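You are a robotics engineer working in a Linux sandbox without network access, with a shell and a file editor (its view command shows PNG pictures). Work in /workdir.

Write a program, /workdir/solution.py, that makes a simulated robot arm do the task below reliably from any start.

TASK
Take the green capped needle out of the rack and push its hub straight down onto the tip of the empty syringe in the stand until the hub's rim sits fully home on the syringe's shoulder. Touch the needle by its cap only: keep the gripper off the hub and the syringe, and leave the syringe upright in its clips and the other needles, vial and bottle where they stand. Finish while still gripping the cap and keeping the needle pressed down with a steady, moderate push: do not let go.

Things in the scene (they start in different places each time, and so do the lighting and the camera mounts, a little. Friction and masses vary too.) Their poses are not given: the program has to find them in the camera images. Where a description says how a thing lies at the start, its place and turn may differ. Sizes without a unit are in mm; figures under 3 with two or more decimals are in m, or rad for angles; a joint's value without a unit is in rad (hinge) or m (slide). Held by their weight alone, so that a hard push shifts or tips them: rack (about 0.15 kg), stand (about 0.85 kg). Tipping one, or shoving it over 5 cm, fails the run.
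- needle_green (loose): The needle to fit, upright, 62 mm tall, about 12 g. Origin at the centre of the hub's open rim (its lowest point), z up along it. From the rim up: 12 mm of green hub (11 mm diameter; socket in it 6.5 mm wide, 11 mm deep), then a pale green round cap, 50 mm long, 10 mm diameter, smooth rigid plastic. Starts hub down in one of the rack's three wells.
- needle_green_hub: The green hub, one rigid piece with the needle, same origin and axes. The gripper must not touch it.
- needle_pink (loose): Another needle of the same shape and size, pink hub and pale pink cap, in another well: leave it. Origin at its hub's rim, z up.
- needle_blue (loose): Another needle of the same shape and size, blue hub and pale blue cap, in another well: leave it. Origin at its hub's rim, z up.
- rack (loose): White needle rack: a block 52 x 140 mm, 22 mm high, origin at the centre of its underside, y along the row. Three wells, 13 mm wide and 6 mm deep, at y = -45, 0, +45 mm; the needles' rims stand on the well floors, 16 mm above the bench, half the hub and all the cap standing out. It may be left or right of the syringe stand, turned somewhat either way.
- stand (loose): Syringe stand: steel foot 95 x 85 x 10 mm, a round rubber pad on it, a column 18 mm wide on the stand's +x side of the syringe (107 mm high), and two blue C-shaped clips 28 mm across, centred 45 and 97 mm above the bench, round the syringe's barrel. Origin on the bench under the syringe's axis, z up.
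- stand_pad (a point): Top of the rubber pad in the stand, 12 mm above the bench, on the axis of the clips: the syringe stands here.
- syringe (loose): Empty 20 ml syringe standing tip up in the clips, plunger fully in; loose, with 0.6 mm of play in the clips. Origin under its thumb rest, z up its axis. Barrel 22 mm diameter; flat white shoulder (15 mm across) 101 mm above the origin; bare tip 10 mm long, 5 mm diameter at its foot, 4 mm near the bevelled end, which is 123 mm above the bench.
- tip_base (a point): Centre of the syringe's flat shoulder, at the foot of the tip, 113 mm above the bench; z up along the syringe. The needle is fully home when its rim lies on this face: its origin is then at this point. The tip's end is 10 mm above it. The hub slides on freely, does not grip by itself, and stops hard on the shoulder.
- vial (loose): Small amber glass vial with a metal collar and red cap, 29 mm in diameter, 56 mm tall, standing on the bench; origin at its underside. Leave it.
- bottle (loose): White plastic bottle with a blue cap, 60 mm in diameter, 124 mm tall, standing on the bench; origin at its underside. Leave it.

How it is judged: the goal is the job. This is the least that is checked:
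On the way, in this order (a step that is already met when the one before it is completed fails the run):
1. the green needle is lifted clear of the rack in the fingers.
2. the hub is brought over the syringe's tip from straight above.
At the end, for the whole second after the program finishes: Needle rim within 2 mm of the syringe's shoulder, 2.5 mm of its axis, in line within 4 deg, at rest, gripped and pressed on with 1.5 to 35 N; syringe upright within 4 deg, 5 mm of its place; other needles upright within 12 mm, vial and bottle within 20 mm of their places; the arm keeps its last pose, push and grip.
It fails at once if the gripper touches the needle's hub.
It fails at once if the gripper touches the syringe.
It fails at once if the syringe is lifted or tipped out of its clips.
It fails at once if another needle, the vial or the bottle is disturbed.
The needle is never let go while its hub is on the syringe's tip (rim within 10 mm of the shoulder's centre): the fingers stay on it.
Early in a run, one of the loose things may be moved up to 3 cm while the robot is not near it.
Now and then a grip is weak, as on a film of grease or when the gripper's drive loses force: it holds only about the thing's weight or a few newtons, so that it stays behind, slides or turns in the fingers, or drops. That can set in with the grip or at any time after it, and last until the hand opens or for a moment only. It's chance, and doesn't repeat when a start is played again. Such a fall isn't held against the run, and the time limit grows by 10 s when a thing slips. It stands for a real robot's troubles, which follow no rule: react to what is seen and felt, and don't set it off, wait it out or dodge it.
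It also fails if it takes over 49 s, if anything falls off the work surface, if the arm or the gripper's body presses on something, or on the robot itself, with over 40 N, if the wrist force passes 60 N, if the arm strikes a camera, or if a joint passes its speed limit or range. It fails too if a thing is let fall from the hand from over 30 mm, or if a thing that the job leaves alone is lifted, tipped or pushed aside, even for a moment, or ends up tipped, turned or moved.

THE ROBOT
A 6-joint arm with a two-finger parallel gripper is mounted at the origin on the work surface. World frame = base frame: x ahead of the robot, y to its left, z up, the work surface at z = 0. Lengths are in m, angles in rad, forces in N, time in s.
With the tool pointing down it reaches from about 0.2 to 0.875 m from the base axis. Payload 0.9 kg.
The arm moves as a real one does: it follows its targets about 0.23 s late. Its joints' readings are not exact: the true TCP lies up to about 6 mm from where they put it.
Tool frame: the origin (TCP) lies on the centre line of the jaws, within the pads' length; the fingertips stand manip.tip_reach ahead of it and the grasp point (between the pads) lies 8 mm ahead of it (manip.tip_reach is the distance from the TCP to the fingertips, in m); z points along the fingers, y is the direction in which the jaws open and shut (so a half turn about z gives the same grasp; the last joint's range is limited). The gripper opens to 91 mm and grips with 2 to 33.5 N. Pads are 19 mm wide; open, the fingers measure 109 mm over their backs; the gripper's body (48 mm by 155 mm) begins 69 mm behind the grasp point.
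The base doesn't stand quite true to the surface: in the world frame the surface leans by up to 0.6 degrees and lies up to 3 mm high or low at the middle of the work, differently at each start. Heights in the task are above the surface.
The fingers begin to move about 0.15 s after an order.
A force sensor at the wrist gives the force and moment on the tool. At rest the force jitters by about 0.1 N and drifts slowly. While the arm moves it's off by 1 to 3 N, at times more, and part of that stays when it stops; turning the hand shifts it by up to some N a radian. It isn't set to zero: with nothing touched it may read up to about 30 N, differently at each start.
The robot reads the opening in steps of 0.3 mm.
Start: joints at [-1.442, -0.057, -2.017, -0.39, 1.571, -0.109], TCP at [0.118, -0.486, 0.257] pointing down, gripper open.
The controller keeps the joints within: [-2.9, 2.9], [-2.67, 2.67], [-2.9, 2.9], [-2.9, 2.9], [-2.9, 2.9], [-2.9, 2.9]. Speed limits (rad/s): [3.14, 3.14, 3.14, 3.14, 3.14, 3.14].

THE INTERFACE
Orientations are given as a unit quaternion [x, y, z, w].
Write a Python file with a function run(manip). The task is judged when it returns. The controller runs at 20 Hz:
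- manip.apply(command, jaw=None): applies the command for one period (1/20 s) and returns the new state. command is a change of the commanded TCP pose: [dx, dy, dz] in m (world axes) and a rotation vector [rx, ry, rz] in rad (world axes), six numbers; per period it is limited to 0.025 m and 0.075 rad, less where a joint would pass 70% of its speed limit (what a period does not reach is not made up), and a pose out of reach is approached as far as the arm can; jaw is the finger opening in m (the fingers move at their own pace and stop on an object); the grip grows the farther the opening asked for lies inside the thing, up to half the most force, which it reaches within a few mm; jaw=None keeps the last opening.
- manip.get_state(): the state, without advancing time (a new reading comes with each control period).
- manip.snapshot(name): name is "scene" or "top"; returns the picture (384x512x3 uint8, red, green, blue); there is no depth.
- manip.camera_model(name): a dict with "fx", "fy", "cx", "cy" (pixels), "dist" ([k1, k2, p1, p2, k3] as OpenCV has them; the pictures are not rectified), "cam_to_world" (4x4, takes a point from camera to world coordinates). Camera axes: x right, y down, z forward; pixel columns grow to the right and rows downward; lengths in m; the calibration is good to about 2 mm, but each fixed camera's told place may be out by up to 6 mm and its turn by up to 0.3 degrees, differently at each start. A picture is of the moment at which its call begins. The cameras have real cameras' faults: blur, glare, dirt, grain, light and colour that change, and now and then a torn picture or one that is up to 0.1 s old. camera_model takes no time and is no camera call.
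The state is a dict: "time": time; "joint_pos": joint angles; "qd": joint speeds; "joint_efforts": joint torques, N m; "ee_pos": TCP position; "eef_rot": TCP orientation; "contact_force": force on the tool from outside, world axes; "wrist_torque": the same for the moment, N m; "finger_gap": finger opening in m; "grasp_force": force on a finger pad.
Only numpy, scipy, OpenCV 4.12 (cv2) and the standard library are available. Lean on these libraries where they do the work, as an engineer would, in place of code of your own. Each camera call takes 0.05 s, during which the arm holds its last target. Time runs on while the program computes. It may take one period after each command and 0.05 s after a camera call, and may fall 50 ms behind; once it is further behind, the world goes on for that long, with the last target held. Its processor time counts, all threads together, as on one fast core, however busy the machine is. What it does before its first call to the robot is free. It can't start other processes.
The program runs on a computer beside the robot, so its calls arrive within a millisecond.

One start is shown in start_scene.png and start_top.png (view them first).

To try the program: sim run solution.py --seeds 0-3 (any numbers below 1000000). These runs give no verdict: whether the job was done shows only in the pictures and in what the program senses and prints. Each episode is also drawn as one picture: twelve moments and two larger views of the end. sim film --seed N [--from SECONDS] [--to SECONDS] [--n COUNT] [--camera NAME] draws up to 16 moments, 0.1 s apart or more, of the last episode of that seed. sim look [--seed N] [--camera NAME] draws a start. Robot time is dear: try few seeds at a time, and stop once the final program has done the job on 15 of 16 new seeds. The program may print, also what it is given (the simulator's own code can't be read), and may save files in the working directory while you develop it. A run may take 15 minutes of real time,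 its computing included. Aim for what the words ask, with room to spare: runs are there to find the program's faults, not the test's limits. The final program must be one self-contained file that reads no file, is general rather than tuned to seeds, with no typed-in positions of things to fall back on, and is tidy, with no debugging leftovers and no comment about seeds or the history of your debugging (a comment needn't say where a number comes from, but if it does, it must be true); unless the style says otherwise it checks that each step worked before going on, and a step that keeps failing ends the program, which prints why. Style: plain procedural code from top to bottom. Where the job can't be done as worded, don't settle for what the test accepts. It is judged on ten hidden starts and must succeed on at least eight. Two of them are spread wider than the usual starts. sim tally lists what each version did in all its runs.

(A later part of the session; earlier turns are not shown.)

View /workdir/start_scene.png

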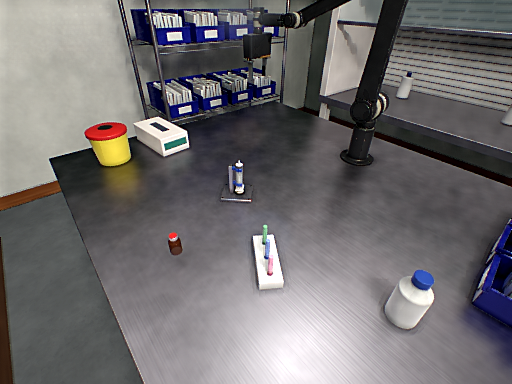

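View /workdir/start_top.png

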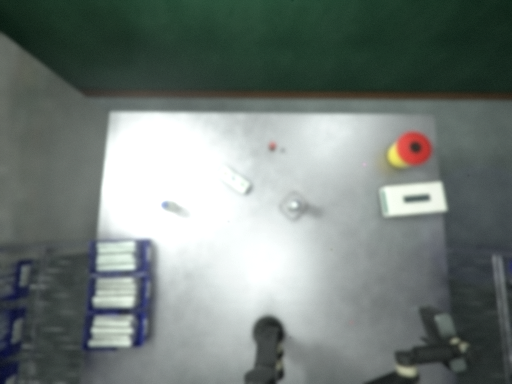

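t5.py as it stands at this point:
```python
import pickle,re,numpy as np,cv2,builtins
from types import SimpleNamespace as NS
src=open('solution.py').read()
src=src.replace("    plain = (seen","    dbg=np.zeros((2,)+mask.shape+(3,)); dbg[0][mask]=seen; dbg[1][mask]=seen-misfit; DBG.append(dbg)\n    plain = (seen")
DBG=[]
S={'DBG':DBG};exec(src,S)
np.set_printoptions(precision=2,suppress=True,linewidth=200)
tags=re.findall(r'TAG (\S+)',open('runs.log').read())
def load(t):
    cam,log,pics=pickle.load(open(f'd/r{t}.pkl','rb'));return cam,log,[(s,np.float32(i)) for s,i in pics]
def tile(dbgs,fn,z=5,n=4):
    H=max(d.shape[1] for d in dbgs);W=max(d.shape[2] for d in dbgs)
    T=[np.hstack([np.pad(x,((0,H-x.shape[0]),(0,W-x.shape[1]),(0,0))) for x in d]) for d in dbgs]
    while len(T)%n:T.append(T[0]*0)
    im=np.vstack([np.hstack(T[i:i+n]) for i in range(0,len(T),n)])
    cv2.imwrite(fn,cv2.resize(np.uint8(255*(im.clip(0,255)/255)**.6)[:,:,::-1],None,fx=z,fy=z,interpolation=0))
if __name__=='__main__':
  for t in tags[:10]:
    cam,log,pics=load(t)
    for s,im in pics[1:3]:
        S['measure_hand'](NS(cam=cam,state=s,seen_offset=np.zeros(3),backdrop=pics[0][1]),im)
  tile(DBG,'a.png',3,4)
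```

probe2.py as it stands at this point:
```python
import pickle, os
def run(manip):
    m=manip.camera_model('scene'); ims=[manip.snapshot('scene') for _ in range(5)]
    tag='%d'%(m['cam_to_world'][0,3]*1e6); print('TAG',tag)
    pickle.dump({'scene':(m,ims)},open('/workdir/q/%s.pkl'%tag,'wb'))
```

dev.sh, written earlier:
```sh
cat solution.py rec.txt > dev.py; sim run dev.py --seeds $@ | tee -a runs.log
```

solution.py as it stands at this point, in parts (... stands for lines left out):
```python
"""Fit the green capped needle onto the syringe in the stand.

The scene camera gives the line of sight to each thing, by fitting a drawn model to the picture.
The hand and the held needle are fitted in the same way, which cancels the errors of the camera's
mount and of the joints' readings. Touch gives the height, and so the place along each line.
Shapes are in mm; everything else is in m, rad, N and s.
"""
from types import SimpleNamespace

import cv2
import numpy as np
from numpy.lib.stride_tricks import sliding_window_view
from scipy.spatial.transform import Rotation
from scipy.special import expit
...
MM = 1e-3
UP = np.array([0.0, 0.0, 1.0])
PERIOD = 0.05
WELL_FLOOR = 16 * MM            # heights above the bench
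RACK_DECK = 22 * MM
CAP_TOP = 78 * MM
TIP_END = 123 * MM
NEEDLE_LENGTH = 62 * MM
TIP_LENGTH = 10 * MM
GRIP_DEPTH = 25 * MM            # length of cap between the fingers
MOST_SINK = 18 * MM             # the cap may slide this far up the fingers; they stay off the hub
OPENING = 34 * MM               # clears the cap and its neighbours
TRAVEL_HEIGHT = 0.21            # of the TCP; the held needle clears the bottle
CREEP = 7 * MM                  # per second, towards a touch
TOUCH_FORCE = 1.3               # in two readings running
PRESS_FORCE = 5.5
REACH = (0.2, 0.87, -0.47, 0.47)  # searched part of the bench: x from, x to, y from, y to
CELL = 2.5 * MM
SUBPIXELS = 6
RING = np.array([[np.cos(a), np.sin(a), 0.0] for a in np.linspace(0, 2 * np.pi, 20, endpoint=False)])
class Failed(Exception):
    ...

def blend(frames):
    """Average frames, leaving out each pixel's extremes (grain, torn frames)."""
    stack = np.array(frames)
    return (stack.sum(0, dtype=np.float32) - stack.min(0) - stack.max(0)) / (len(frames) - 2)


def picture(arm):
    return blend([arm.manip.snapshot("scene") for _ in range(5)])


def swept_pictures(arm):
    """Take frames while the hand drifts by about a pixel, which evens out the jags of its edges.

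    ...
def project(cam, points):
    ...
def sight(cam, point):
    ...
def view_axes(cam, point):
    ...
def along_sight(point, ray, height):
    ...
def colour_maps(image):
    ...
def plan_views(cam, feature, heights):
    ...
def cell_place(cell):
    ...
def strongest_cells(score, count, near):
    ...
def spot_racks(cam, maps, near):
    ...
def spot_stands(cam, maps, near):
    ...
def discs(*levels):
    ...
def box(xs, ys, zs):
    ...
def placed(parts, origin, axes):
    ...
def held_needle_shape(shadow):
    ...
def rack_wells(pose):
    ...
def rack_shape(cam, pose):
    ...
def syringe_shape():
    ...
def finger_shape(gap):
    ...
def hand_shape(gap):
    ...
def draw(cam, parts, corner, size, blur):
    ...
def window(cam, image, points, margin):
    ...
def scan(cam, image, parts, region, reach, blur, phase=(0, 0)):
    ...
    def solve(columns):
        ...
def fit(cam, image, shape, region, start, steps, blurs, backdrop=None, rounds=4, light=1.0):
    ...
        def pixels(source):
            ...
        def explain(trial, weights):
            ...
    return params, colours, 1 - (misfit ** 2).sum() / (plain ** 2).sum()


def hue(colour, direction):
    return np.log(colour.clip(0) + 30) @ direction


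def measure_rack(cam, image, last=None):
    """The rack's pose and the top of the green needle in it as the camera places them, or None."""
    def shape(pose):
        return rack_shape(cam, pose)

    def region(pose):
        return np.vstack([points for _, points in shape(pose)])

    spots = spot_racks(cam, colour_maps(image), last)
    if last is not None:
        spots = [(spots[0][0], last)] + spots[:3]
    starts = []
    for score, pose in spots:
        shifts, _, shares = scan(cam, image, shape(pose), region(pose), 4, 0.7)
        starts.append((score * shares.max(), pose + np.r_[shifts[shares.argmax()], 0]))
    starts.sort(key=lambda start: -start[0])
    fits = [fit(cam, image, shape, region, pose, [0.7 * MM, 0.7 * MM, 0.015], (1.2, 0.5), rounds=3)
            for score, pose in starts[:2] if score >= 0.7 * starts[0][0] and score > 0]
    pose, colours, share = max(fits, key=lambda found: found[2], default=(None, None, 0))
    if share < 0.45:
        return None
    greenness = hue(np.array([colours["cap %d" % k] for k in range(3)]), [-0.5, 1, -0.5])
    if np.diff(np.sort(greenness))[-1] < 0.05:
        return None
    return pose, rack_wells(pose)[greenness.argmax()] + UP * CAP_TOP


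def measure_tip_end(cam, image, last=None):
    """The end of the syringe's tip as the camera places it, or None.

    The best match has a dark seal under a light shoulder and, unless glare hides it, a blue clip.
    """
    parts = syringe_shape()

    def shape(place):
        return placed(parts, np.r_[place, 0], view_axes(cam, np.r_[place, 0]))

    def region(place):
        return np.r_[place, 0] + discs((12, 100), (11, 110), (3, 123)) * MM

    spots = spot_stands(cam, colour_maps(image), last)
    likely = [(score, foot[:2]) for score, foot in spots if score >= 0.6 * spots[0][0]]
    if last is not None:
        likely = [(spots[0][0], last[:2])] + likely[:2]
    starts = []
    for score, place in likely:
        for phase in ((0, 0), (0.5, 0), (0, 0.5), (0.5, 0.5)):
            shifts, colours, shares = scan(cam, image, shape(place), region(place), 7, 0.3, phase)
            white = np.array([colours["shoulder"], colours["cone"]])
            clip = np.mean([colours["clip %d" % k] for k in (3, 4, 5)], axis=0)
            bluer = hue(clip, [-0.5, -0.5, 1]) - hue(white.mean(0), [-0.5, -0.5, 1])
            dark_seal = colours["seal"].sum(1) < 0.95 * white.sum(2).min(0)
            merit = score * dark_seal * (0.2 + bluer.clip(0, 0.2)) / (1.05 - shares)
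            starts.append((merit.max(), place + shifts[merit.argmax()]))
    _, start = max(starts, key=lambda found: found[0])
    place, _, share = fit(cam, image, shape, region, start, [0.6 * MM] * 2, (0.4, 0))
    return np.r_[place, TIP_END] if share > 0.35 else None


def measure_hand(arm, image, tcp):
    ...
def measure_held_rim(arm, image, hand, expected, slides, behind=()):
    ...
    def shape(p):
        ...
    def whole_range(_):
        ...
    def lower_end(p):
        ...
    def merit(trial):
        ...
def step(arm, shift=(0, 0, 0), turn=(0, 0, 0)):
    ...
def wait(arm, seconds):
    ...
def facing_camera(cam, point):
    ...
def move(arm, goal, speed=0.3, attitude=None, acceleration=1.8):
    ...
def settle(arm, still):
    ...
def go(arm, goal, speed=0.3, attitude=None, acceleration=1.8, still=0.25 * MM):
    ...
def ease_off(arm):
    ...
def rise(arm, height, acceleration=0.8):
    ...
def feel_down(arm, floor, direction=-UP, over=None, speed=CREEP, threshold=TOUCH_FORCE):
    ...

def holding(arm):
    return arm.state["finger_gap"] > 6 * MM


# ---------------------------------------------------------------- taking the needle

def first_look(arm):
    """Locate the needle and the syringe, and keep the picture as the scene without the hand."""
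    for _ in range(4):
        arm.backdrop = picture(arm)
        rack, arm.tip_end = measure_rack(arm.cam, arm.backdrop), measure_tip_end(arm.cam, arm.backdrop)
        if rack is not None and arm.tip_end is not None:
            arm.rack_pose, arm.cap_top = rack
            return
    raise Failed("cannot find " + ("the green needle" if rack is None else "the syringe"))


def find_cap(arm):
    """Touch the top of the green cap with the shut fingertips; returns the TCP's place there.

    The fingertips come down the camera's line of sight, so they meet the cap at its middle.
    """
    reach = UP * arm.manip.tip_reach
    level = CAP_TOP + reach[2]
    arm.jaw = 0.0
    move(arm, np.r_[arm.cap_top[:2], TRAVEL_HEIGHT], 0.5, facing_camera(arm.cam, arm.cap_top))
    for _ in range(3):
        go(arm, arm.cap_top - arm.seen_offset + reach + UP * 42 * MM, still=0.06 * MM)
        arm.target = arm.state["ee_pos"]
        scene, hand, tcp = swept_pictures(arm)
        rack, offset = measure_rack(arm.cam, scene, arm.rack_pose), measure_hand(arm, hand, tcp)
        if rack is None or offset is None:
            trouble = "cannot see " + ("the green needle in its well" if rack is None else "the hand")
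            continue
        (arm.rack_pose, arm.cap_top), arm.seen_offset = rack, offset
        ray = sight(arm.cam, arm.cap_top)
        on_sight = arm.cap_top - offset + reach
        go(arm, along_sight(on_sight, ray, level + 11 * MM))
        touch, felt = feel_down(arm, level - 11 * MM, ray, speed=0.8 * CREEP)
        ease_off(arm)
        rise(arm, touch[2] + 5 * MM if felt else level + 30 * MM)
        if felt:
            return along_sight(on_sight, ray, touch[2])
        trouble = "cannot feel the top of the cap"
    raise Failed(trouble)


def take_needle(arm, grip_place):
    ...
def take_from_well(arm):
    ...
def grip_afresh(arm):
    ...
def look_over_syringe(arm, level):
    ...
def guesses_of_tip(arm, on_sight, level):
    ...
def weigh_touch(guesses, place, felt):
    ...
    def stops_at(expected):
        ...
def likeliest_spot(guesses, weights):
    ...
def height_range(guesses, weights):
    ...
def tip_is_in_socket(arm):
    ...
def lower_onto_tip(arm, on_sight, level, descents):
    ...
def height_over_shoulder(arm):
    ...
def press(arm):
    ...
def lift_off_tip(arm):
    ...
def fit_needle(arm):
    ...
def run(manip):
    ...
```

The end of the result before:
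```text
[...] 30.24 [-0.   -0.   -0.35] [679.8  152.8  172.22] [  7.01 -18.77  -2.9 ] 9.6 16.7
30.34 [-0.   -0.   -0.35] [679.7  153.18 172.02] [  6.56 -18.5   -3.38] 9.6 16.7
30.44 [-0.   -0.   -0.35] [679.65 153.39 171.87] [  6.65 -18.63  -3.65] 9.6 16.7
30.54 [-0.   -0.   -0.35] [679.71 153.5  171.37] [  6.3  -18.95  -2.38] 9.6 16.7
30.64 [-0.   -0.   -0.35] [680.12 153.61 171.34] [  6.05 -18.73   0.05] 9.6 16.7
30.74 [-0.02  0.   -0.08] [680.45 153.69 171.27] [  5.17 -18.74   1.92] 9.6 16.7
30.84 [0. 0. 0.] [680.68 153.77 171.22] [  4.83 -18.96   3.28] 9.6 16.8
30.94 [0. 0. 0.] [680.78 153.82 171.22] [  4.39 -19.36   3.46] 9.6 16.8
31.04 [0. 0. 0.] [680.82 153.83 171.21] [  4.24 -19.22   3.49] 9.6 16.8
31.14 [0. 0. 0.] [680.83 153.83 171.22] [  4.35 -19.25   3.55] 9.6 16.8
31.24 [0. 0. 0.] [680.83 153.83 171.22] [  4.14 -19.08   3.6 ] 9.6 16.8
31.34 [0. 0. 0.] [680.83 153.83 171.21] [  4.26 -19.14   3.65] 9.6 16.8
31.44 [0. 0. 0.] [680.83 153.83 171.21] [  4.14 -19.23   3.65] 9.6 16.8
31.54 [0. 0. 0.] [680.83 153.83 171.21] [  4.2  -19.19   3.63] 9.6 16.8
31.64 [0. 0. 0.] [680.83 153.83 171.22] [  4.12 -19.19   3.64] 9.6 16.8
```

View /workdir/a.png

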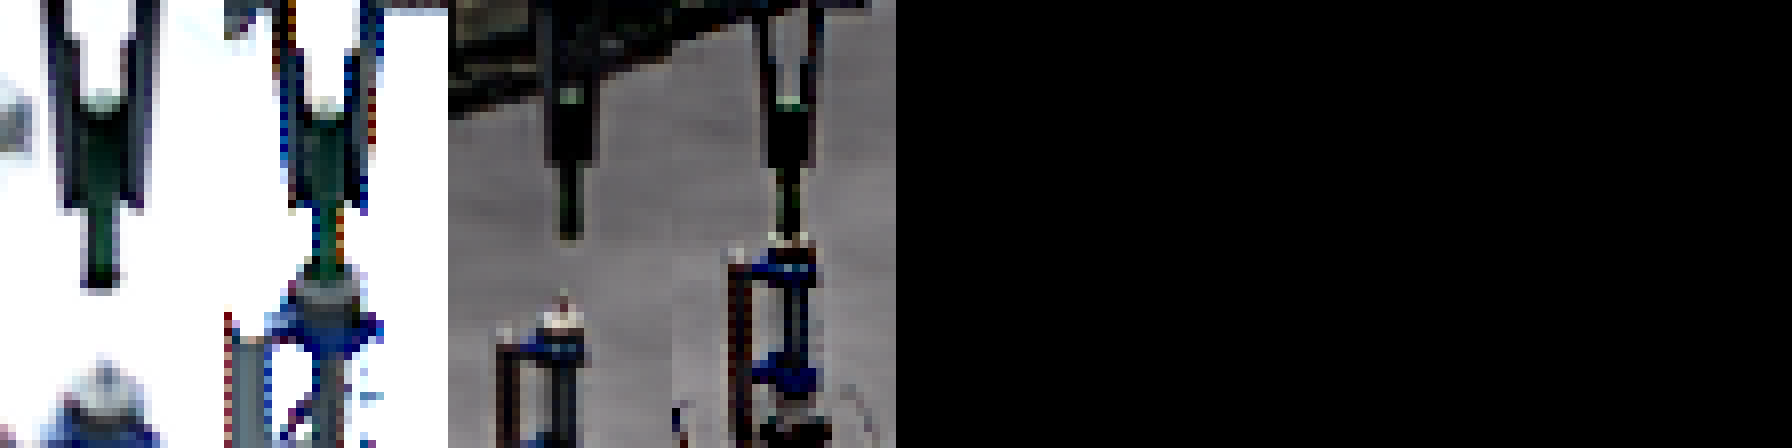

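```bash
cd /workdir; awk 'length>120' solution.py; cp solution.py v13.py; sim run solution.py --seeds 200-205 | tee -a final.log
```

```text
seed 200: ran (25.91 s, 1.11 s of it while the program computed)
  peaks (forces smoothed over 0.04 s; joint_speed as a share of its limit): {'wrist_N': 7.08, 'joint_speed': 0.3}
  printed:
    Descent ended -10.5 mm from the tip's expected end: on the shoulder.
    The needle is home: 7.0 N down, 1.5 N sideways.
seed 201: ran (32.45 s, 0.85 s of it while the program computed)
  peaks (forces smoothed over 0.04 s; joint_speed as a share of its limit): {'wrist_N': 7.14, 'joint_speed': 0.32}
  printed:
    Descent ended -12.3 mm from the tip's expected end: a miss.
    Descent ended -12.5 mm from the tip's expected end: on the shoulder.
    The needle is home: 6.8 N down, 1.9 N sideways.
seed 202: ran (28.15 s, 0.55 s of it while the program computed)
  peaks (forces smoothed over 0.04 s; joint_speed as a share of its limit): {'wrist_N': 9.42, 'joint_speed': 0.29}
  printed:
    Descent ended -1.2 mm from the tip's expected end: a miss.
    Descent ended -10.7 mm from the tip's expected end: on the shoulder.
    The needle is home: 6.5 N down, 0.9 N sideways.
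seed 203: ran (3.37 s, 1.07 s of it while the program computed)
  peaks (forces smoothed over 0.04 s; joint_speed as a share of its limit): {'wrist_N': 0.13, 'joint_speed': 0.0}
  printed:
    Stopped: cannot find the green needle
seed 204: ran (28.98 s, 0.78 s of it while the program computed)
  peaks (forces smoothed over 0.04 s; joint_speed as a share of its limit): {'wrist_N': 8.3, 'joint_speed': 0.34}
  printed:
    Descent ended -2.3 mm from the tip's expected end: a miss.
    Descent ended -11.9 mm from the tip's expected end: on the shoulder.
    The needle is home: 7.0 N down, 0.8 N sideways.
seed 205: ran (25.62 s, 0.72 s of it while the program computed)
  peaks (forces smoothed over 0.04 s; joint_speed as a share of its limit): {'wrist_N': 7.22, 'joint_speed': 0.34}
  printed:
    Descent ended -9.9 mm from the tip's expected end: on the shoulder.
    The needle is home: 7.0 N down, 1.9 N sideways.
seed 200 drawn, picture: /workdir/pics/film_84_200.png
seed 201 drawn, picture: /workdir/pics/film_84_201.png
seed 202 drawn, picture: /workdir/pics/film_84_202.png
seed 204 drawn, picture: /workdir/pics/film_84_204.png
seed 205 drawn, picture: /workdir/pics/film_84_205.png
6 run
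```

```bash
cd /workdir; sh dev.sh 203; cat t19.py ds.py; ls -t d/r*.pkl | head -1
```

```text
seed 203: ran (3.43 s, 1.13 s of it while the program computed)
  peaks (forces smoothed over 0.04 s; joint_speed as a share of its limit): {'wrist_N': 0.13, 'joint_speed': 0.0}
    Stopped: cannot find the green needle
    TAG 93019_0
1 run
from ds import *
import time
from scipy.spatial.transform import Rotation
OLD=pickle.load(open('old.pkl','rb'));A=[];B=[];out=[]
for i,(cam,im) in enumerate(D):
    t0=time.process_time();m=S['measure_rack'](cam,im);t=S['measure_tip_end'](cam,im);o=OLD[i]
    out.append('%d:%s/%.1f/%.1fs'%(i,'new' if o[0] is None else '%.1f'%(np.linalg.norm(m[1]-o[0][0])*1e3),np.linalg.norm(t-o[1])*1e3,time.process_time()-t0))
    A.append((cam,im,[m[1]]));B.append((cam,im,[t]))
print(*out);sheet(A,'a.png');sheet(B,'b.png')
for tg in tags:
    cam,log,pics=load(tg)
    if not log: continue
    b=pics[0][1];m=S['measure_rack'](cam,b);t=S['measure_tip_end'](cam,b);print(tg,end=' ')
    for k in (1,2):
        s,im=pics[k];st=np.float32(s.get('still',im))
        arm=NS(cam=cam,state=s,seen_offset=np.zeros(3),backdrop=b);S['measure_hand'](arm,im,s['ee_pos'])
        for off in (0,.02):
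            print(((S['measure_rack'](cam,st,m[0]+[off,-off,0])[1]-m[1]) if k==1 else S['measure_tip_end'](cam,st,t+[off,off,0])-t)[:2]*1e3,end=' ')
    print()
from t5 import *
import glob
D=[]
for f in sorted(glob.glob('d/p*'))+glob.glob('d/q*')+sorted(glob.glob('q/*')):
    cam,ims=pickle.load(open(f,'rb'))['scene'];D.append((cam,S['blend'](ims[:5])))
for t in tags[14:]:
    cam,log,pics=load(t)
    if not any(np.allclose(cam['cam_to_world'],c['cam_to_world']) for c,_ in D): D.append((cam,pics[0][1]))
def sheet(items,fn,n=9,h=30,z=3):
    o=[]
    for i,(cam,im,P) in enumerate(items):
        u,v=S['project'](cam,P[0]-[0,0,.04]).round().astype(int)
        c=np.pad(im,((60,60),(60,60),(0,0)))[v+60-h:v+60+h,u+60-h-4:u+60+h+4,::-1]
        c=cv2.resize(np.uint8(255*(c/255)**.7),None,fx=z,fy=z,interpolation=0)
        for p in P:
            q=(S['project'](cam,p)-[u-h-4,v-h]+.5)*z;cv2.circle(c,tuple(q.astype(int).tolist()),2,(0,255,255),-1)
        cv2.putText(c,str(i),(2,14),0,.5,(0,0,255),2);o.append(c)
    while len(o)%n:o.append(o[0]*0)
    cv2.imwrite(fn,np.vstack([np.hstack(o[i:i+n]) for i in range(0,len(o),n)]))
if __name__=='__main__':
    A=[];B=[]
    for i,(cam,im) in enumerate(D):
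        r=S['spot_needles'](cam,im,None);m=S['measure_rack'](cam,im);t=S['measure_tip_end'](cam,im);sp=S['spot_syringe'](cam,im,None)
        print(i,'%.2f'%r[0],r[1],round(np.degrees(r[2])),None if m is None else ((m[0]-r[1])[:2]*1e3),'|',['%.2f'%x[0] for x in sp],t)
        A.append((cam,im,[r[1]+[0,0,.078] if m is None else m[0]]));B.append((cam,im,[t if t is not None else sp[0][1]+[0,0,.123]]))
    sheet(A,'a.png');sheet(B,'b.png')
d/r93019_0.pkl
```

```bash
cd /workdir; cat > t24.py <<'E'
from t5 import *
import sys
cam,log,pics=load(sys.argv[1]);im=pics[0][1]
f=S['fit']
def fit(*a,**k):
    r=f(*a,**k); print('fit',r[0],'%.3f'%r[2],{k:v for k,v in r[1].items() if 'cap' in k or 'top' in k}); return r
S['fit']=fit
sp=S['spot_racks'](cam,S['colour_maps'](im),None)
for s,p in sp: print(s,np.array(p),S['project'](cam,np.r_[p[:2],0]))
print(S['measure_rack'](cam,im)); print(S['measure_tip_end'](cam,im))
cv2.imwrite('a.png',cv2.resize(np.uint8(255*(im/255)**.8)[...,::-1],None,fx=3,fy=3,interpolation=0))
tile(DBG,'b.png',6,1)
E
python3 t24.py 93019_0
```

View /workdir/a.png

View /workdir/b.png

```text
0.16956043 [ 0.64 -0.12  4.4 ] [216.41 203.51]
0.1546545 [ 0.62 -0.16  4.4 ] [213.32 195.34]
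0.15451469 [0.77 0.07 4.22] [209.76 263.49]
0.14875695 [ 0.65 -0.08  1.33] [220.78 212.13]
0.14242776 [ 0.62 -0.11  1.68] [222.22 204.36]
fit [0.77 0.07 4.2 ] 0.283 {'cap 2': array([255.01, 225.65, 211.2 ]), 'top 2': array([254.88, 239.01, 218.84]), 'cap 1': array([170.98, 134.5 , 114.98]), 'top 1': array([225.82, 191.59, 178.08]), 'cap 0': array([254.77, 254.63, 247.12]), 'top 0': array([251.26, 248.53, 243.12])}
fit [ 0.62 -0.17  4.3 ] 0.342 {'cap 2': array([219.61, 193.1 , 176.68]), 'top 2': array([227.52, 201.24, 180.5 ]), 'cap 1': array([166.99, 152.78, 161.39]), 'top 1': array([269.71, 266.97, 249.55]), 'cap 0': array([196.52, 175.42, 162.67]), 'top 0': array([127.94, 114.1 , 127.46])}
None
fit [ 0.64 -0.12] 0.645 {}
[ 0.64 -0.12  0.12]
```

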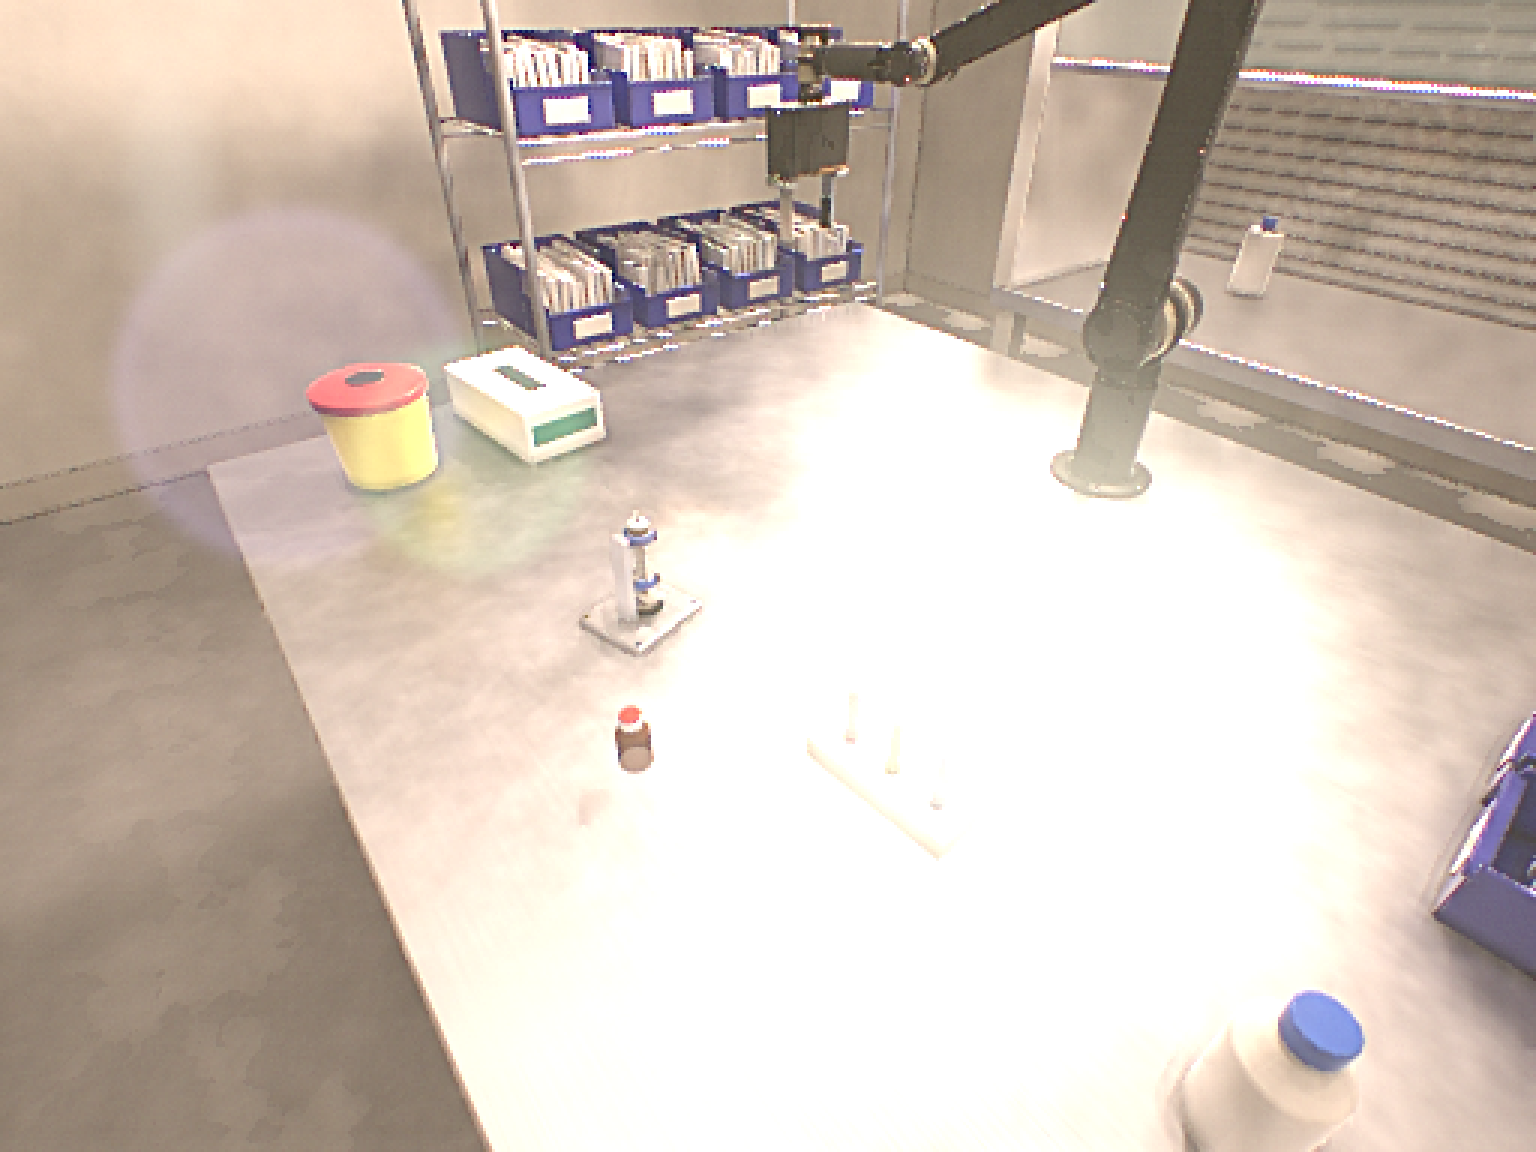

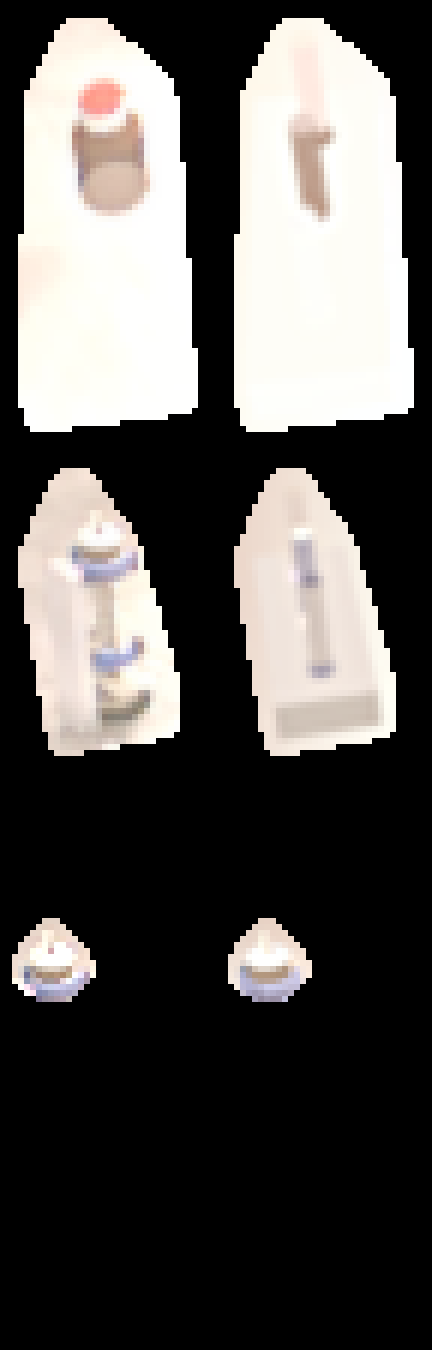

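```bash
cd /workdir; ls *.py | tr '\n' ' '; ls d q | head -80 | tr '\n' ' '; cat > probe2.py <<'E'
import pickle
def run(manip):
    o={n:(manip.camera_model(n),[manip.snapshot(n) for _ in range(5)]) for n in ('scene','top')}
    o['later']=[]
    for k in range(6):
        for _ in range(20): manip.apply([0]*6)
        o['later'].append(manip.snapshot('scene'))
    pickle.dump(o,open('/workdir/q/g%d'%(o['scene'][0]['cam_to_world'][0,3]*1e5),'wb'))
E
sim run probe2.py --seeds 203; python3 - <<'E'
from t5 import *
o=pickle.load(open('q/g93019','rb'))
cam,ims=o['scene'];im=S['blend'](ims)
def e(im): return cv2.resize(np.uint8(((np.float32(im[215:300,255:335])-200)*4.6).clip(0,255))[...,::-1],None,fx=4,fy=4,interpolation=0)
A=np.hstack([e(im)]+[e(x) for x in o['later'][1::2]])
tc,ti=o['top'];print(tc);t=cv2.resize(np.uint8(S['blend'](ti))[...,::-1],None,fx=2.5,fy=2.5,interpolation=0)
cv2.imwrite('a.png',np.vstack([A,t]))
E
```

View /workdir/a.png

```text
a1.py a2.py a3.py a4.py dev.py ds.py exp1.py probe.py probe2.py solution.py t1.py t10.py t11.py t12.py t13.py t14.py t15.py t16.py t17.py t18.py t19.py t2.py t20.py t21.py t22.py t23.py t24.py t3.py t4.py t5.py t6.py t7.py t8.py t9.py v.py v11.py v12.py v13.py v4.py vis.py d: e1.pkl p0_873.pkl p10_9099.pkl p11_9102.pkl p1_872.pkl p2_2544.pkl p3_2536.pkl p4_2542.pkl p5_2539.pkl p6_5819.pkl p7_5825.pkl p8_5822.pkl p9_5828.pkl q12_26718.pkl r91224_473.pkl r91224_544.pkl r91306_376.pkl r92044_474.pkl r92139_562.pkl r92335_441.pkl r92579_476.pkl r92579_577.pkl r92677_490.pkl r92677_540.pkl r92704_372.pkl r92724_455.pkl r93019_0.pkl r93129_436.pkl r93367_449.pkl r93673_901.pkl r93873_505.pkl r93953_259.pkl r93953_541.pkl r94687_600.pkl r94687_715.pkl r94756_278.pkl r95003_0.pkl r95003_554.pkl r95537_504.pkl  q: 909318.pkl 912452.pkl 913241.pkl 914620.pkl 915637.pkl 916062.pkl 918186.pkl 918326.pkl 919184.pkl 921488.pkl 923206.pkl 924960.pkl 926240.pkl 926572.pkl 927949.pkl 929313.pkl 931013.pkl 931336.pkl 931721.pkl 931727.pkl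 932447.pkl 934804.pkl 935683.pkl 936210.pkl 938526.pkl 940519.pkl 944025.pkl 945573.pkl 946627.pkl 946706.pkl 949081.pkl 953038.pkl seed 203: ran (8.1 s)
  peaks (forces smoothed over 0.04 s; joint_speed as a share of its limit): {'wrist_N': 0.13, 'joint_speed': 0.0}
seed 203 drawn, picture: /workdir/pics/film_86_203.png
1 run
{'fx': 281.38666666666666, 'fy': 281.38666666666666, 'cx': 259.21200000000005, 'cy': 188.06533333333334, 'dist': array([0., 0., 0., 0., 0.]), 'cam_to_world': array([[-0.02, -0.99,  0.13,  0.43],
       [-1.  ,  0.02, -0.  ,  0.04],
       [-0.  , -0.13, -0.99,  1.23],
       [ 0.  ,  0.  ,  0.  ,  1.  ]])}
```

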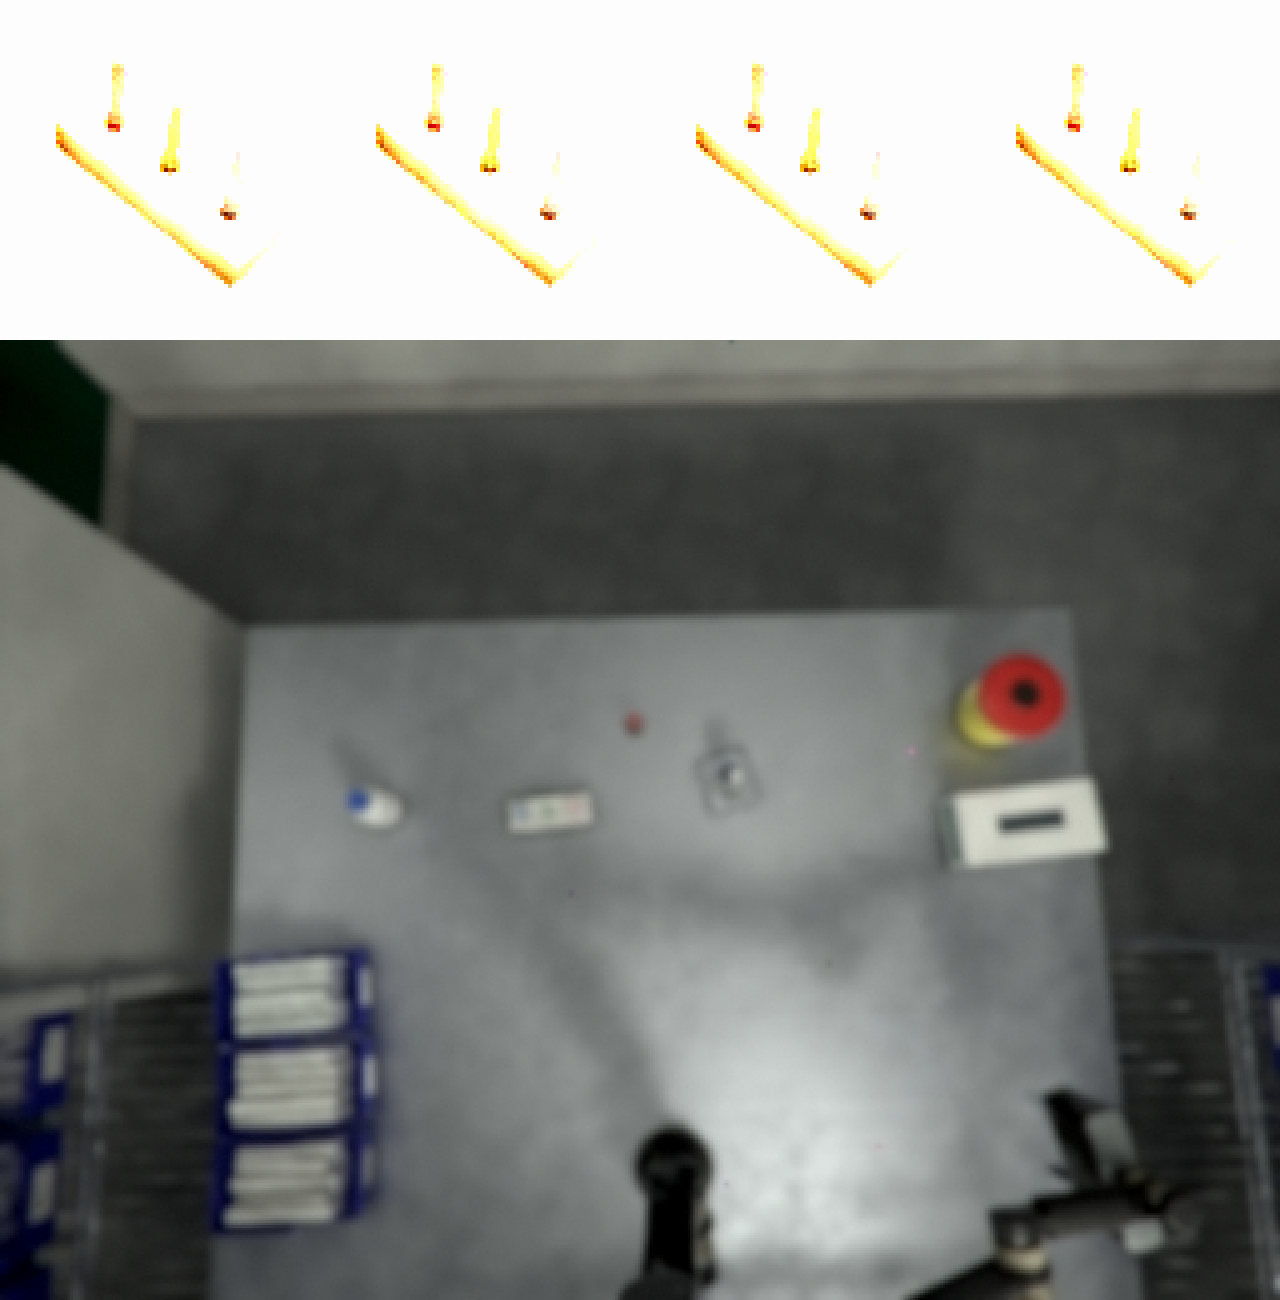

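```bash
cd /workdir; cat > t25.py <<'E'
from t5 import *
import glob,time
for f in sorted(glob.glob('d/p*'))+glob.glob('d/q*')+sorted(glob.glob('q/*')):
    o=pickle.load(open(f,'rb'))
    if 'top' not in o: print(f,'no top'); continue
    cam,ims=o['scene'];tc,ti=o['top']
    a=S['measure_rack'](cam,S['blend'](ims[:5]));t0=time.process_time();b=S['measure_rack'](tc,S['blend'](ti[:5]) if len(ti)>2 else np.float32(ti[0]))
    print(f,len(ti),None if b is None else b[1]*1e3 if a is None else (b[1]-a[1])*1e3,'%.2f'%(time.process_time()-t0))
E
python3 t25.py
```

```text
d/p0_873.pkl 8 None 0.70
d/p10_9099.pkl 8 None 0.75
d/p11_9102.pkl 8 None 0.90
d/p1_872.pkl 8 None 0.62
d/p2_2544.pkl 8 None 0.71
d/p3_2536.pkl 8 None 0.59
d/p4_2542.pkl 8 None 0.70
d/p5_2539.pkl 8 None 0.65
d/p6_5819.pkl 8 None 0.67
d/p7_5825.pkl 8 None 0.69
d/p8_5822.pkl 8 None 0.59
d/p9_5828.pkl 8 None 0.77
d/q12_26718.pkl 8 None 0.69
q/909318.pkl no top
q/912452.pkl no top
q/913241.pkl no top
q/914620.pkl no top
q/915637.pkl no top
q/916062.pkl no top
q/918186.pkl no top
q/918326.pkl no top
q/919184.pkl no top
q/921488.pkl no top
q/923206.pkl no top
q/924960.pkl no top
q/926240.pkl no top
q/926572.pkl no top
q/927949.pkl no top
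q/929313.pkl no top
q/931013.pkl no top
q/931336.pkl no top
q/931721.pkl no top
q/931727.pkl no top
q/932447.pkl no top
q/934804.pkl no top
q/935683.pkl no top
q/936210.pkl no top
q/938526.pkl no top
q/940519.pkl no top
q/944025.pkl no top
q/945573.pkl no top
q/946627.pkl no top
q/946706.pkl no top
q/949081.pkl no top
q/953038.pkl no top
q/g93019 5 None 0.54
```

```bash
cd /workdir; cat > t26.py <<'E'
from t5 import *
import glob
T=[]
for f in sorted(glob.glob('d/p*'))+glob.glob('d/q*')+sorted(glob.glob('q/g*')):
    o=pickle.load(open(f,'rb'))
    cam,ims=o['scene'];tc,ti=o['top']
    T.append((cam,S['blend'](ims[:5]),tc,S['blend'](ti[:5])))
if __name__=='__main__':
  o=[]
  for cam,im,tc,ti in T:
    a=S['measure_rack'](cam,im);p=np.r_[a[0][:2],.03] if a else np.array([.58,.18,.03])
    c=cv2.getRectSubPix(ti,(60,60),S['project'](tc,p).round());o.append(cv2.resize(np.uint8(c)[...,::-1],None,fx=4,fy=4,interpolation=0))
  while len(o)%5:o.append(o[0]*0)
  cv2.imwrite('a.png',np.vstack([np.hstack(o[i:i+5]) for i in range(0,len(o),5)]))
E
python3 t26.py
```

View /workdir/a.png

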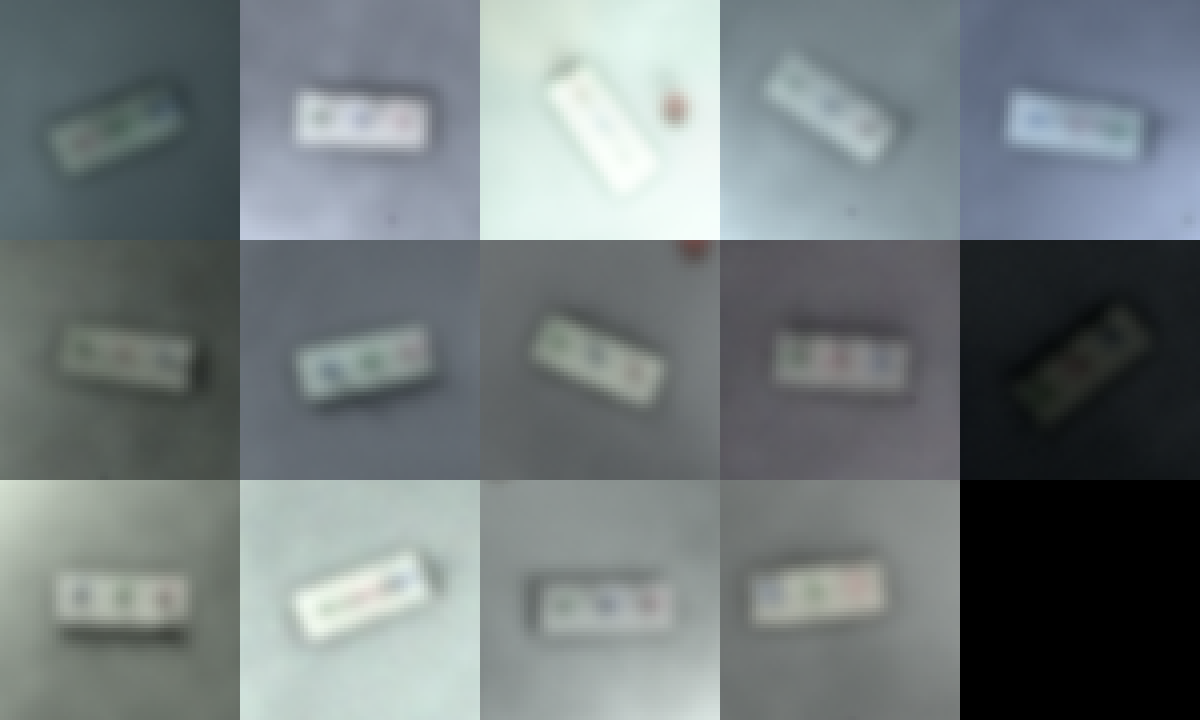

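```bash
cd /workdir; python3 - <<'E'
s=open('solution.py').read()
s=s.replace('''def picture(arm):
    return blend([arm.manip.snapshot("scene") for _ in range(5)])''','''def picture(arm, camera="scene"):
    return blend([arm.manip.snapshot(camera) for _ in range(5)])''')
old=s[s.index('def measure_rack('):s.index('def measure_tip_end(')]
new='''def green_well(pose, colours, margin):
    """From the rack's centre to the well whose needle is the greenest by this margin, or None."""
    greenness = hue(np.array(colours), [-0.5, 1, -0.5])
    wells = rack_wells(pose)
    return wells[greenness.argmax()] - wells[1] if np.diff(np.sort(greenness))[-1] > margin else None


def measure_rack(cam, image, last=None):
    """The rack's pose as the camera places it and its green well; each None if it cannot be made out."""
    def shape(pose):
        return rack_shape(cam, pose)

    def region(pose):
        return np.vstack([points for _, points in shape(pose)])

    spots = spot_racks(cam, colour_maps(image), last)
    if last is not None:
        spots = [(spots[0][0], last)] + spots[:3]
    starts = []
    for score, pose in spots:
        shifts, _, shares = scan(cam, image, shape(pose), region(pose), 4, 0.7)
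        starts.append((score * shares.max(), pose + np.r_[shifts[shares.argmax()], 0]))
    starts.sort(key=lambda start: -start[0])
    fits = [fit(cam, image, shape, region, pose, [0.7 * MM, 0.7 * MM, 0.015], (1.2, 0.5), rounds=3)
            for score, pose in starts[:2] if score >= 0.7 * starts[0][0] and score > 0]
    pose, colours, share = max(fits, key=lambda found: found[2], default=(None, None, 0))
    if share < 0.45:
        return None, None
    return pose, green_well(pose, [colours["cap %d" % k] for k in range(3)], 0.05)


def rack_from_above(cam, image):
    """The same, more roughly, from the top camera, which sees a light oblong with three faint dots."""
    view, = plan_views(cam, colour_maps(image)["light"], [RACK_DECK / MM])
    matches = []
    for degrees in range(0, 180, 3):
        oblong = np.zeros((69, 69), np.float32)
        corners = cv2.boxPoints(((34, 34), (140 * MM / CELL, 52 * MM / CELL), degrees))
        cv2.fillConvexPoly(oblong, np.int32(corners.round()), 1)
        _, score, _, corner = cv2.minMaxLoc(cv2.matchTemplate(view, oblong, cv2.TM_CCOEFF_NORMED))
        matches.append((score, np.r_[cell_place(np.add(corner, 34))[:2], np.radians(degrees)]))
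    score, pose = max(matches, key=lambda match: match[0])
    if score < 0.5:
        return None, None
    dots = [cv2.getRectSubPix(image, (3, 3), pixel).mean((0, 1))
            for pixel in project(cam, rack_wells(pose) + UP * CAP_TOP / 2)]
    return pose, green_well(pose, dots, 0.015)


'''
s=s.replace(old,new)
old=s[s.index('def first_look('):s.index('def find_cap(')]
new='''def place_cap(arm, rack_pose):
    """Note the rack's pose and the top of the green cap in it."""
    wells = rack_wells(rack_pose)
    arm.rack_pose = rack_pose
    arm.cap_top = min(wells, key=lambda well: np.linalg.norm(well - wells[1] - arm.green_well)) + UP * CAP_TOP


def first_look(arm):
    """Locate the needle and the syringe, and keep the picture as the scene without the hand."""
    for _ in range(4):
        arm.backdrop = picture(arm)
        arm.tip_end = measure_tip_end(arm.cam, arm.backdrop)
        pose, arm.green_well = measure_rack(arm.cam, arm.backdrop)
        if arm.green_well is None:
            pose, arm.green_well = rack_from_above(arm.manip.camera_model("top"), picture(arm, "top"))
        if arm.green_well is not None and arm.tip_end is not None:
            place_cap(arm, pose)
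            return
    raise Failed("cannot find " + ("the green needle" if arm.green_well is None else "the syringe"))


'''
s=s.replace(old,new)
s=s.replace('''        rack, offset = measure_rack(arm.cam, scene, arm.rack_pose), measure_hand(arm, hand, tcp)
        if rack is None or offset is None:
            trouble = "cannot see " + ("the green needle in its well" if rack is None else "the hand")
            continue
        (arm.rack_pose, arm.cap_top), arm.seen_offset = rack, offset
''','''        (pose, _), offset = measure_rack(arm.cam, scene, arm.rack_pose), measure_hand(arm, hand, tcp)
        if pose is None or offset is None:
            trouble = "cannot see " + ("the rack" if pose is None else "the hand")
            continue
        place_cap(arm, pose)
        arm.seen_offset = offset
''')
s=s.replace('''Touch gives the height, and so the place along each line.
''','''Touch gives the height, and so the place along each line.
The top camera helps to find the green needle when glare hides its colour from the scene camera.
''')
open('solution.py','w').write(s)
E
cat > t27.py <<'E'
from t26 import *
import time
mm=cv2.minMaxLoc;SC=[]
class C:
    def __getattr__(s,k): return getattr(cv2,k)
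    def minMaxLoc(s,x): r=mm(x);SC.append(r[1]);return r
S['cv2']=C()
h=S['hue']
def hue(c,d):
    global G;G=h(c,d);return G
S['hue']=hue
for cam,im,tc,ti in T:
    a=S['measure_rack'](cam,im);SC.clear();t0=time.process_time();b=S['rack_from_above'](tc,ti);dt=time.process_time()-t0;g=G
    print('%.2f %.2fs'%(max(SC),dt),g*100,a[0],b[0],a[1],b[1],end=' ')
    if b[0] is not None:
        c=S['measure_rack'](cam,im,b[0]);print(c[0],c[1],G*100)
    else: print()
tile(DBG[-2:],'b.png',6,2)
E
python3 t27.py
```

```text
0.68 0.23s [ 6.18 11.36  3.49] [ 0.5  -0.29  1.94] [ 0.49 -0.29  1.83] [0. 0. 0.] [0. 0. 0.] [ 0.5  -0.29  1.94] [0. 0. 0.] [ -4.25  30.47 -19.64]
0.84 0.22s [-2.45 -1.35  2.39] [0.52 0.19 4.69] [0.53 0.19 1.57] [0.   0.04 0.  ] [0.   0.04 0.  ] [0.52 0.19 1.55] [0.   0.04 0.  ] [-23.68  -9.11  22.74]
0.62 0.23s [5.35 4.43 5.06] [0.68 0.1  0.61] [ 0.77 -0.13  1.73] [-0.04 -0.03  0.  ] None None None [5.35 4.43 5.06]
0.79 0.22s [1.71 2.47 5.01] [0.55 0.17 4.12] [0.56 0.18 0.94] [0.03 0.04 0.  ] [0.03 0.04 0.  ] [0.55 0.17 0.98] [0.03 0.04 0.  ] [-15.4   -4.58  22.86]
0.75 0.19s [ 4.51 -0.72  0.42] [ 0.42 -0.16  1.42] [ 0.42 -0.15  1.41] [-0.01 -0.04  0.  ] [-0.01 -0.04  0.  ] [ 0.42 -0.16  1.42] [-0.01 -0.04  0.  ] [ 24.73 -17.92  -5.98]
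0.75 0.21s [4.64 3.78 8.14] [0.58 0.14 4.59] [0.58 0.13 1.47] [0.01 0.04 0.  ] [0.   0.04 0.  ] [0.58 0.14 1.46] [0.01 0.04 0.  ] [ -3.89 -13.77  26.59]
0.80 0.14s [0.98 8.38 4.14] [ 0.58 -0.26  4.94] [ 0.57 -0.27  1.78] [0. 0. 0.] [0. 0. 0.] [ 0.58 -0.26  1.8 ] [0. 0. 0.] [-4.44 17.69  0.88]
0.88 0.26s [2.74 4.52 8.03] [0.6  0.12 4.33] [0.59 0.12 1.2 ] [0.02 0.04 0.  ] [0.02 0.04 0.  ] [0.6  0.12 4.33] [0.02 0.04 0.  ] [ 16.21  -9.74 -24.88]
0.83 0.24s [-0.92 -2.86  4.58] [0.49 0.23 1.53] [0.49 0.23 1.57] [0.   0.04 0.  ] [0.   0.04 0.  ] [0.49 0.23 1.53] [0.   0.04 0.  ] [-13.08 -22.29   7.83]
0.76 0.25s [ 3.34  0.16 10.35] [0.36 0.33 5.43] [0.34 0.33 2.3 ] [-0.03  0.03  0.  ] [-0.03  0.03  0.  ] [0.36 0.33 2.29] [-0.03  0.03  0.  ] [-10.28 -25.25  29.91]
0.69 0.15s [1.67 7.15 3.49] [ 0.66 -0.14  4.71] [ 0.67 -0.14  1.57] [0. 0. 0.] [0. 0. 0.] [ 0.66 -0.14  4.71] [0. 0. 0.] [-12.91  23.53 -26.92]
1.00 0.22s [0. 0. 0.] [ 0.52 -0.16  5.03] [0.4  0.33 0.  ] [-0.01  0.04  0.  ] None None None [0. 0. 0.]
0.52 0.23s [2.64 2.79 2.72] [ 0.57 -0.14  4.73] [ 0.42 -0.17  0.1 ] [-0.    0.04  0.  ] None None None [2.64 2.79 2.72]
0.87 0.16s [-1.01  6.53  1.51] None [0.59 0.21 1.68] None [0. 0. 0.] [0.6  0.19 4.8 ] None [0.21 3.48 2.2 ]
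```

View /workdir/b.png

```bash
cd /workdir; cat > t28.py <<'E'
from t26 import *
cam,im,tc,ti=T[-1]
b=S['rack_from_above'](tc,ti);print(b[0]*1e3)
f=S['fit']
def fit(*a,**k):
    r=f(*a,**k); print('fit',np.array(a[4])*1e3,r[0]*1e3,'%.3f'%r[2]); return r
S['fit']=fit
for d in ([0,0,0],[.008,0,0],[-.008,0,0],[0,.008,0],[0,-.008,0]): S['measure_rack'](cam,im,b[0]+d);print()
cv2.imwrite('a.png',cv2.resize(np.uint8(((np.hstack(DBG[0])-200)*4.6).clip(0,255))[...,::-1],None,fx=8,fy=8,interpolation=0))
E
python3 t28.py
```

View /workdir/a.png

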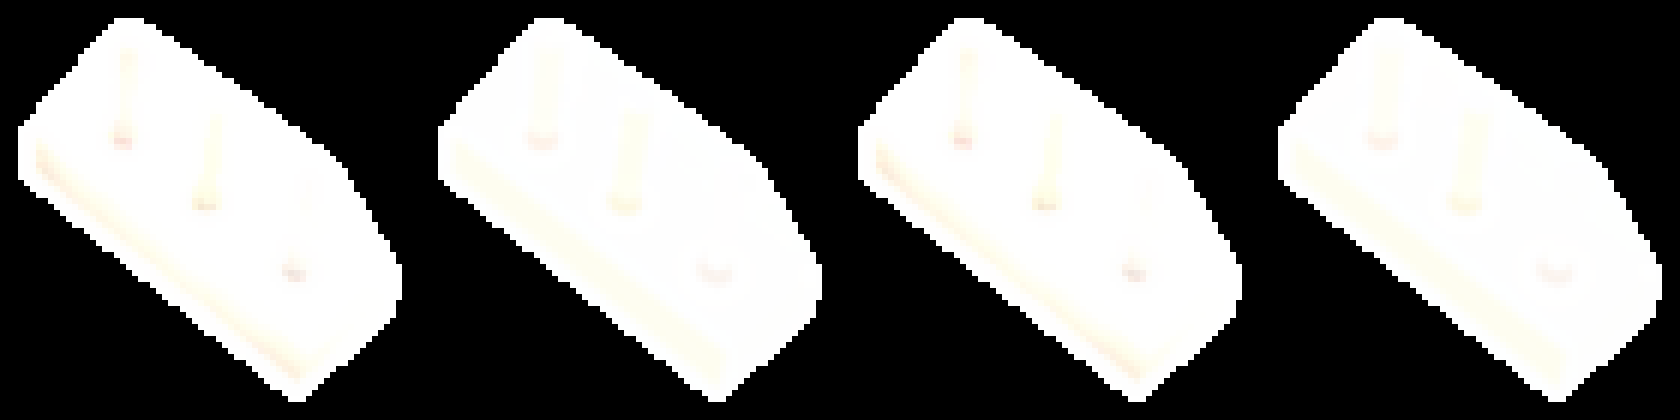

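```text
[ 587.5   207.5  1675.52]
fit [ 598.66  193.66 4782.2 ] [ 598.7   194.85 4795.28] 0.677
fit [ 598.88  193.35 4782.2 ] [ 598.71  194.89 4795.25] 0.679

fit [ 598.66  193.66 4782.2 ] [ 598.7   194.85 4795.28] 0.677
fit [ 598.88  193.35 4782.2 ] [ 598.71  194.89 4795.25] 0.679

fit [ 598.66  193.66 4782.2 ] [ 598.7   194.85 4795.28] 0.677
fit [ 598.88  193.35 4782.2 ] [ 598.71  194.89 4795.25] 0.679

fit [ 598.66  193.66 4782.2 ] [ 598.7   194.85 4795.28] 0.677
fit [ 598.88  193.35 4782.2 ] [ 598.71  194.89 4795.25] 0.679

fit [ 598.66  193.66 4782.2 ] [ 598.7   194.85 4795.28] 0.677
fit [ 598.88  193.35 4782.2 ] [ 598.71  194.89 4795.25] 0.679
```

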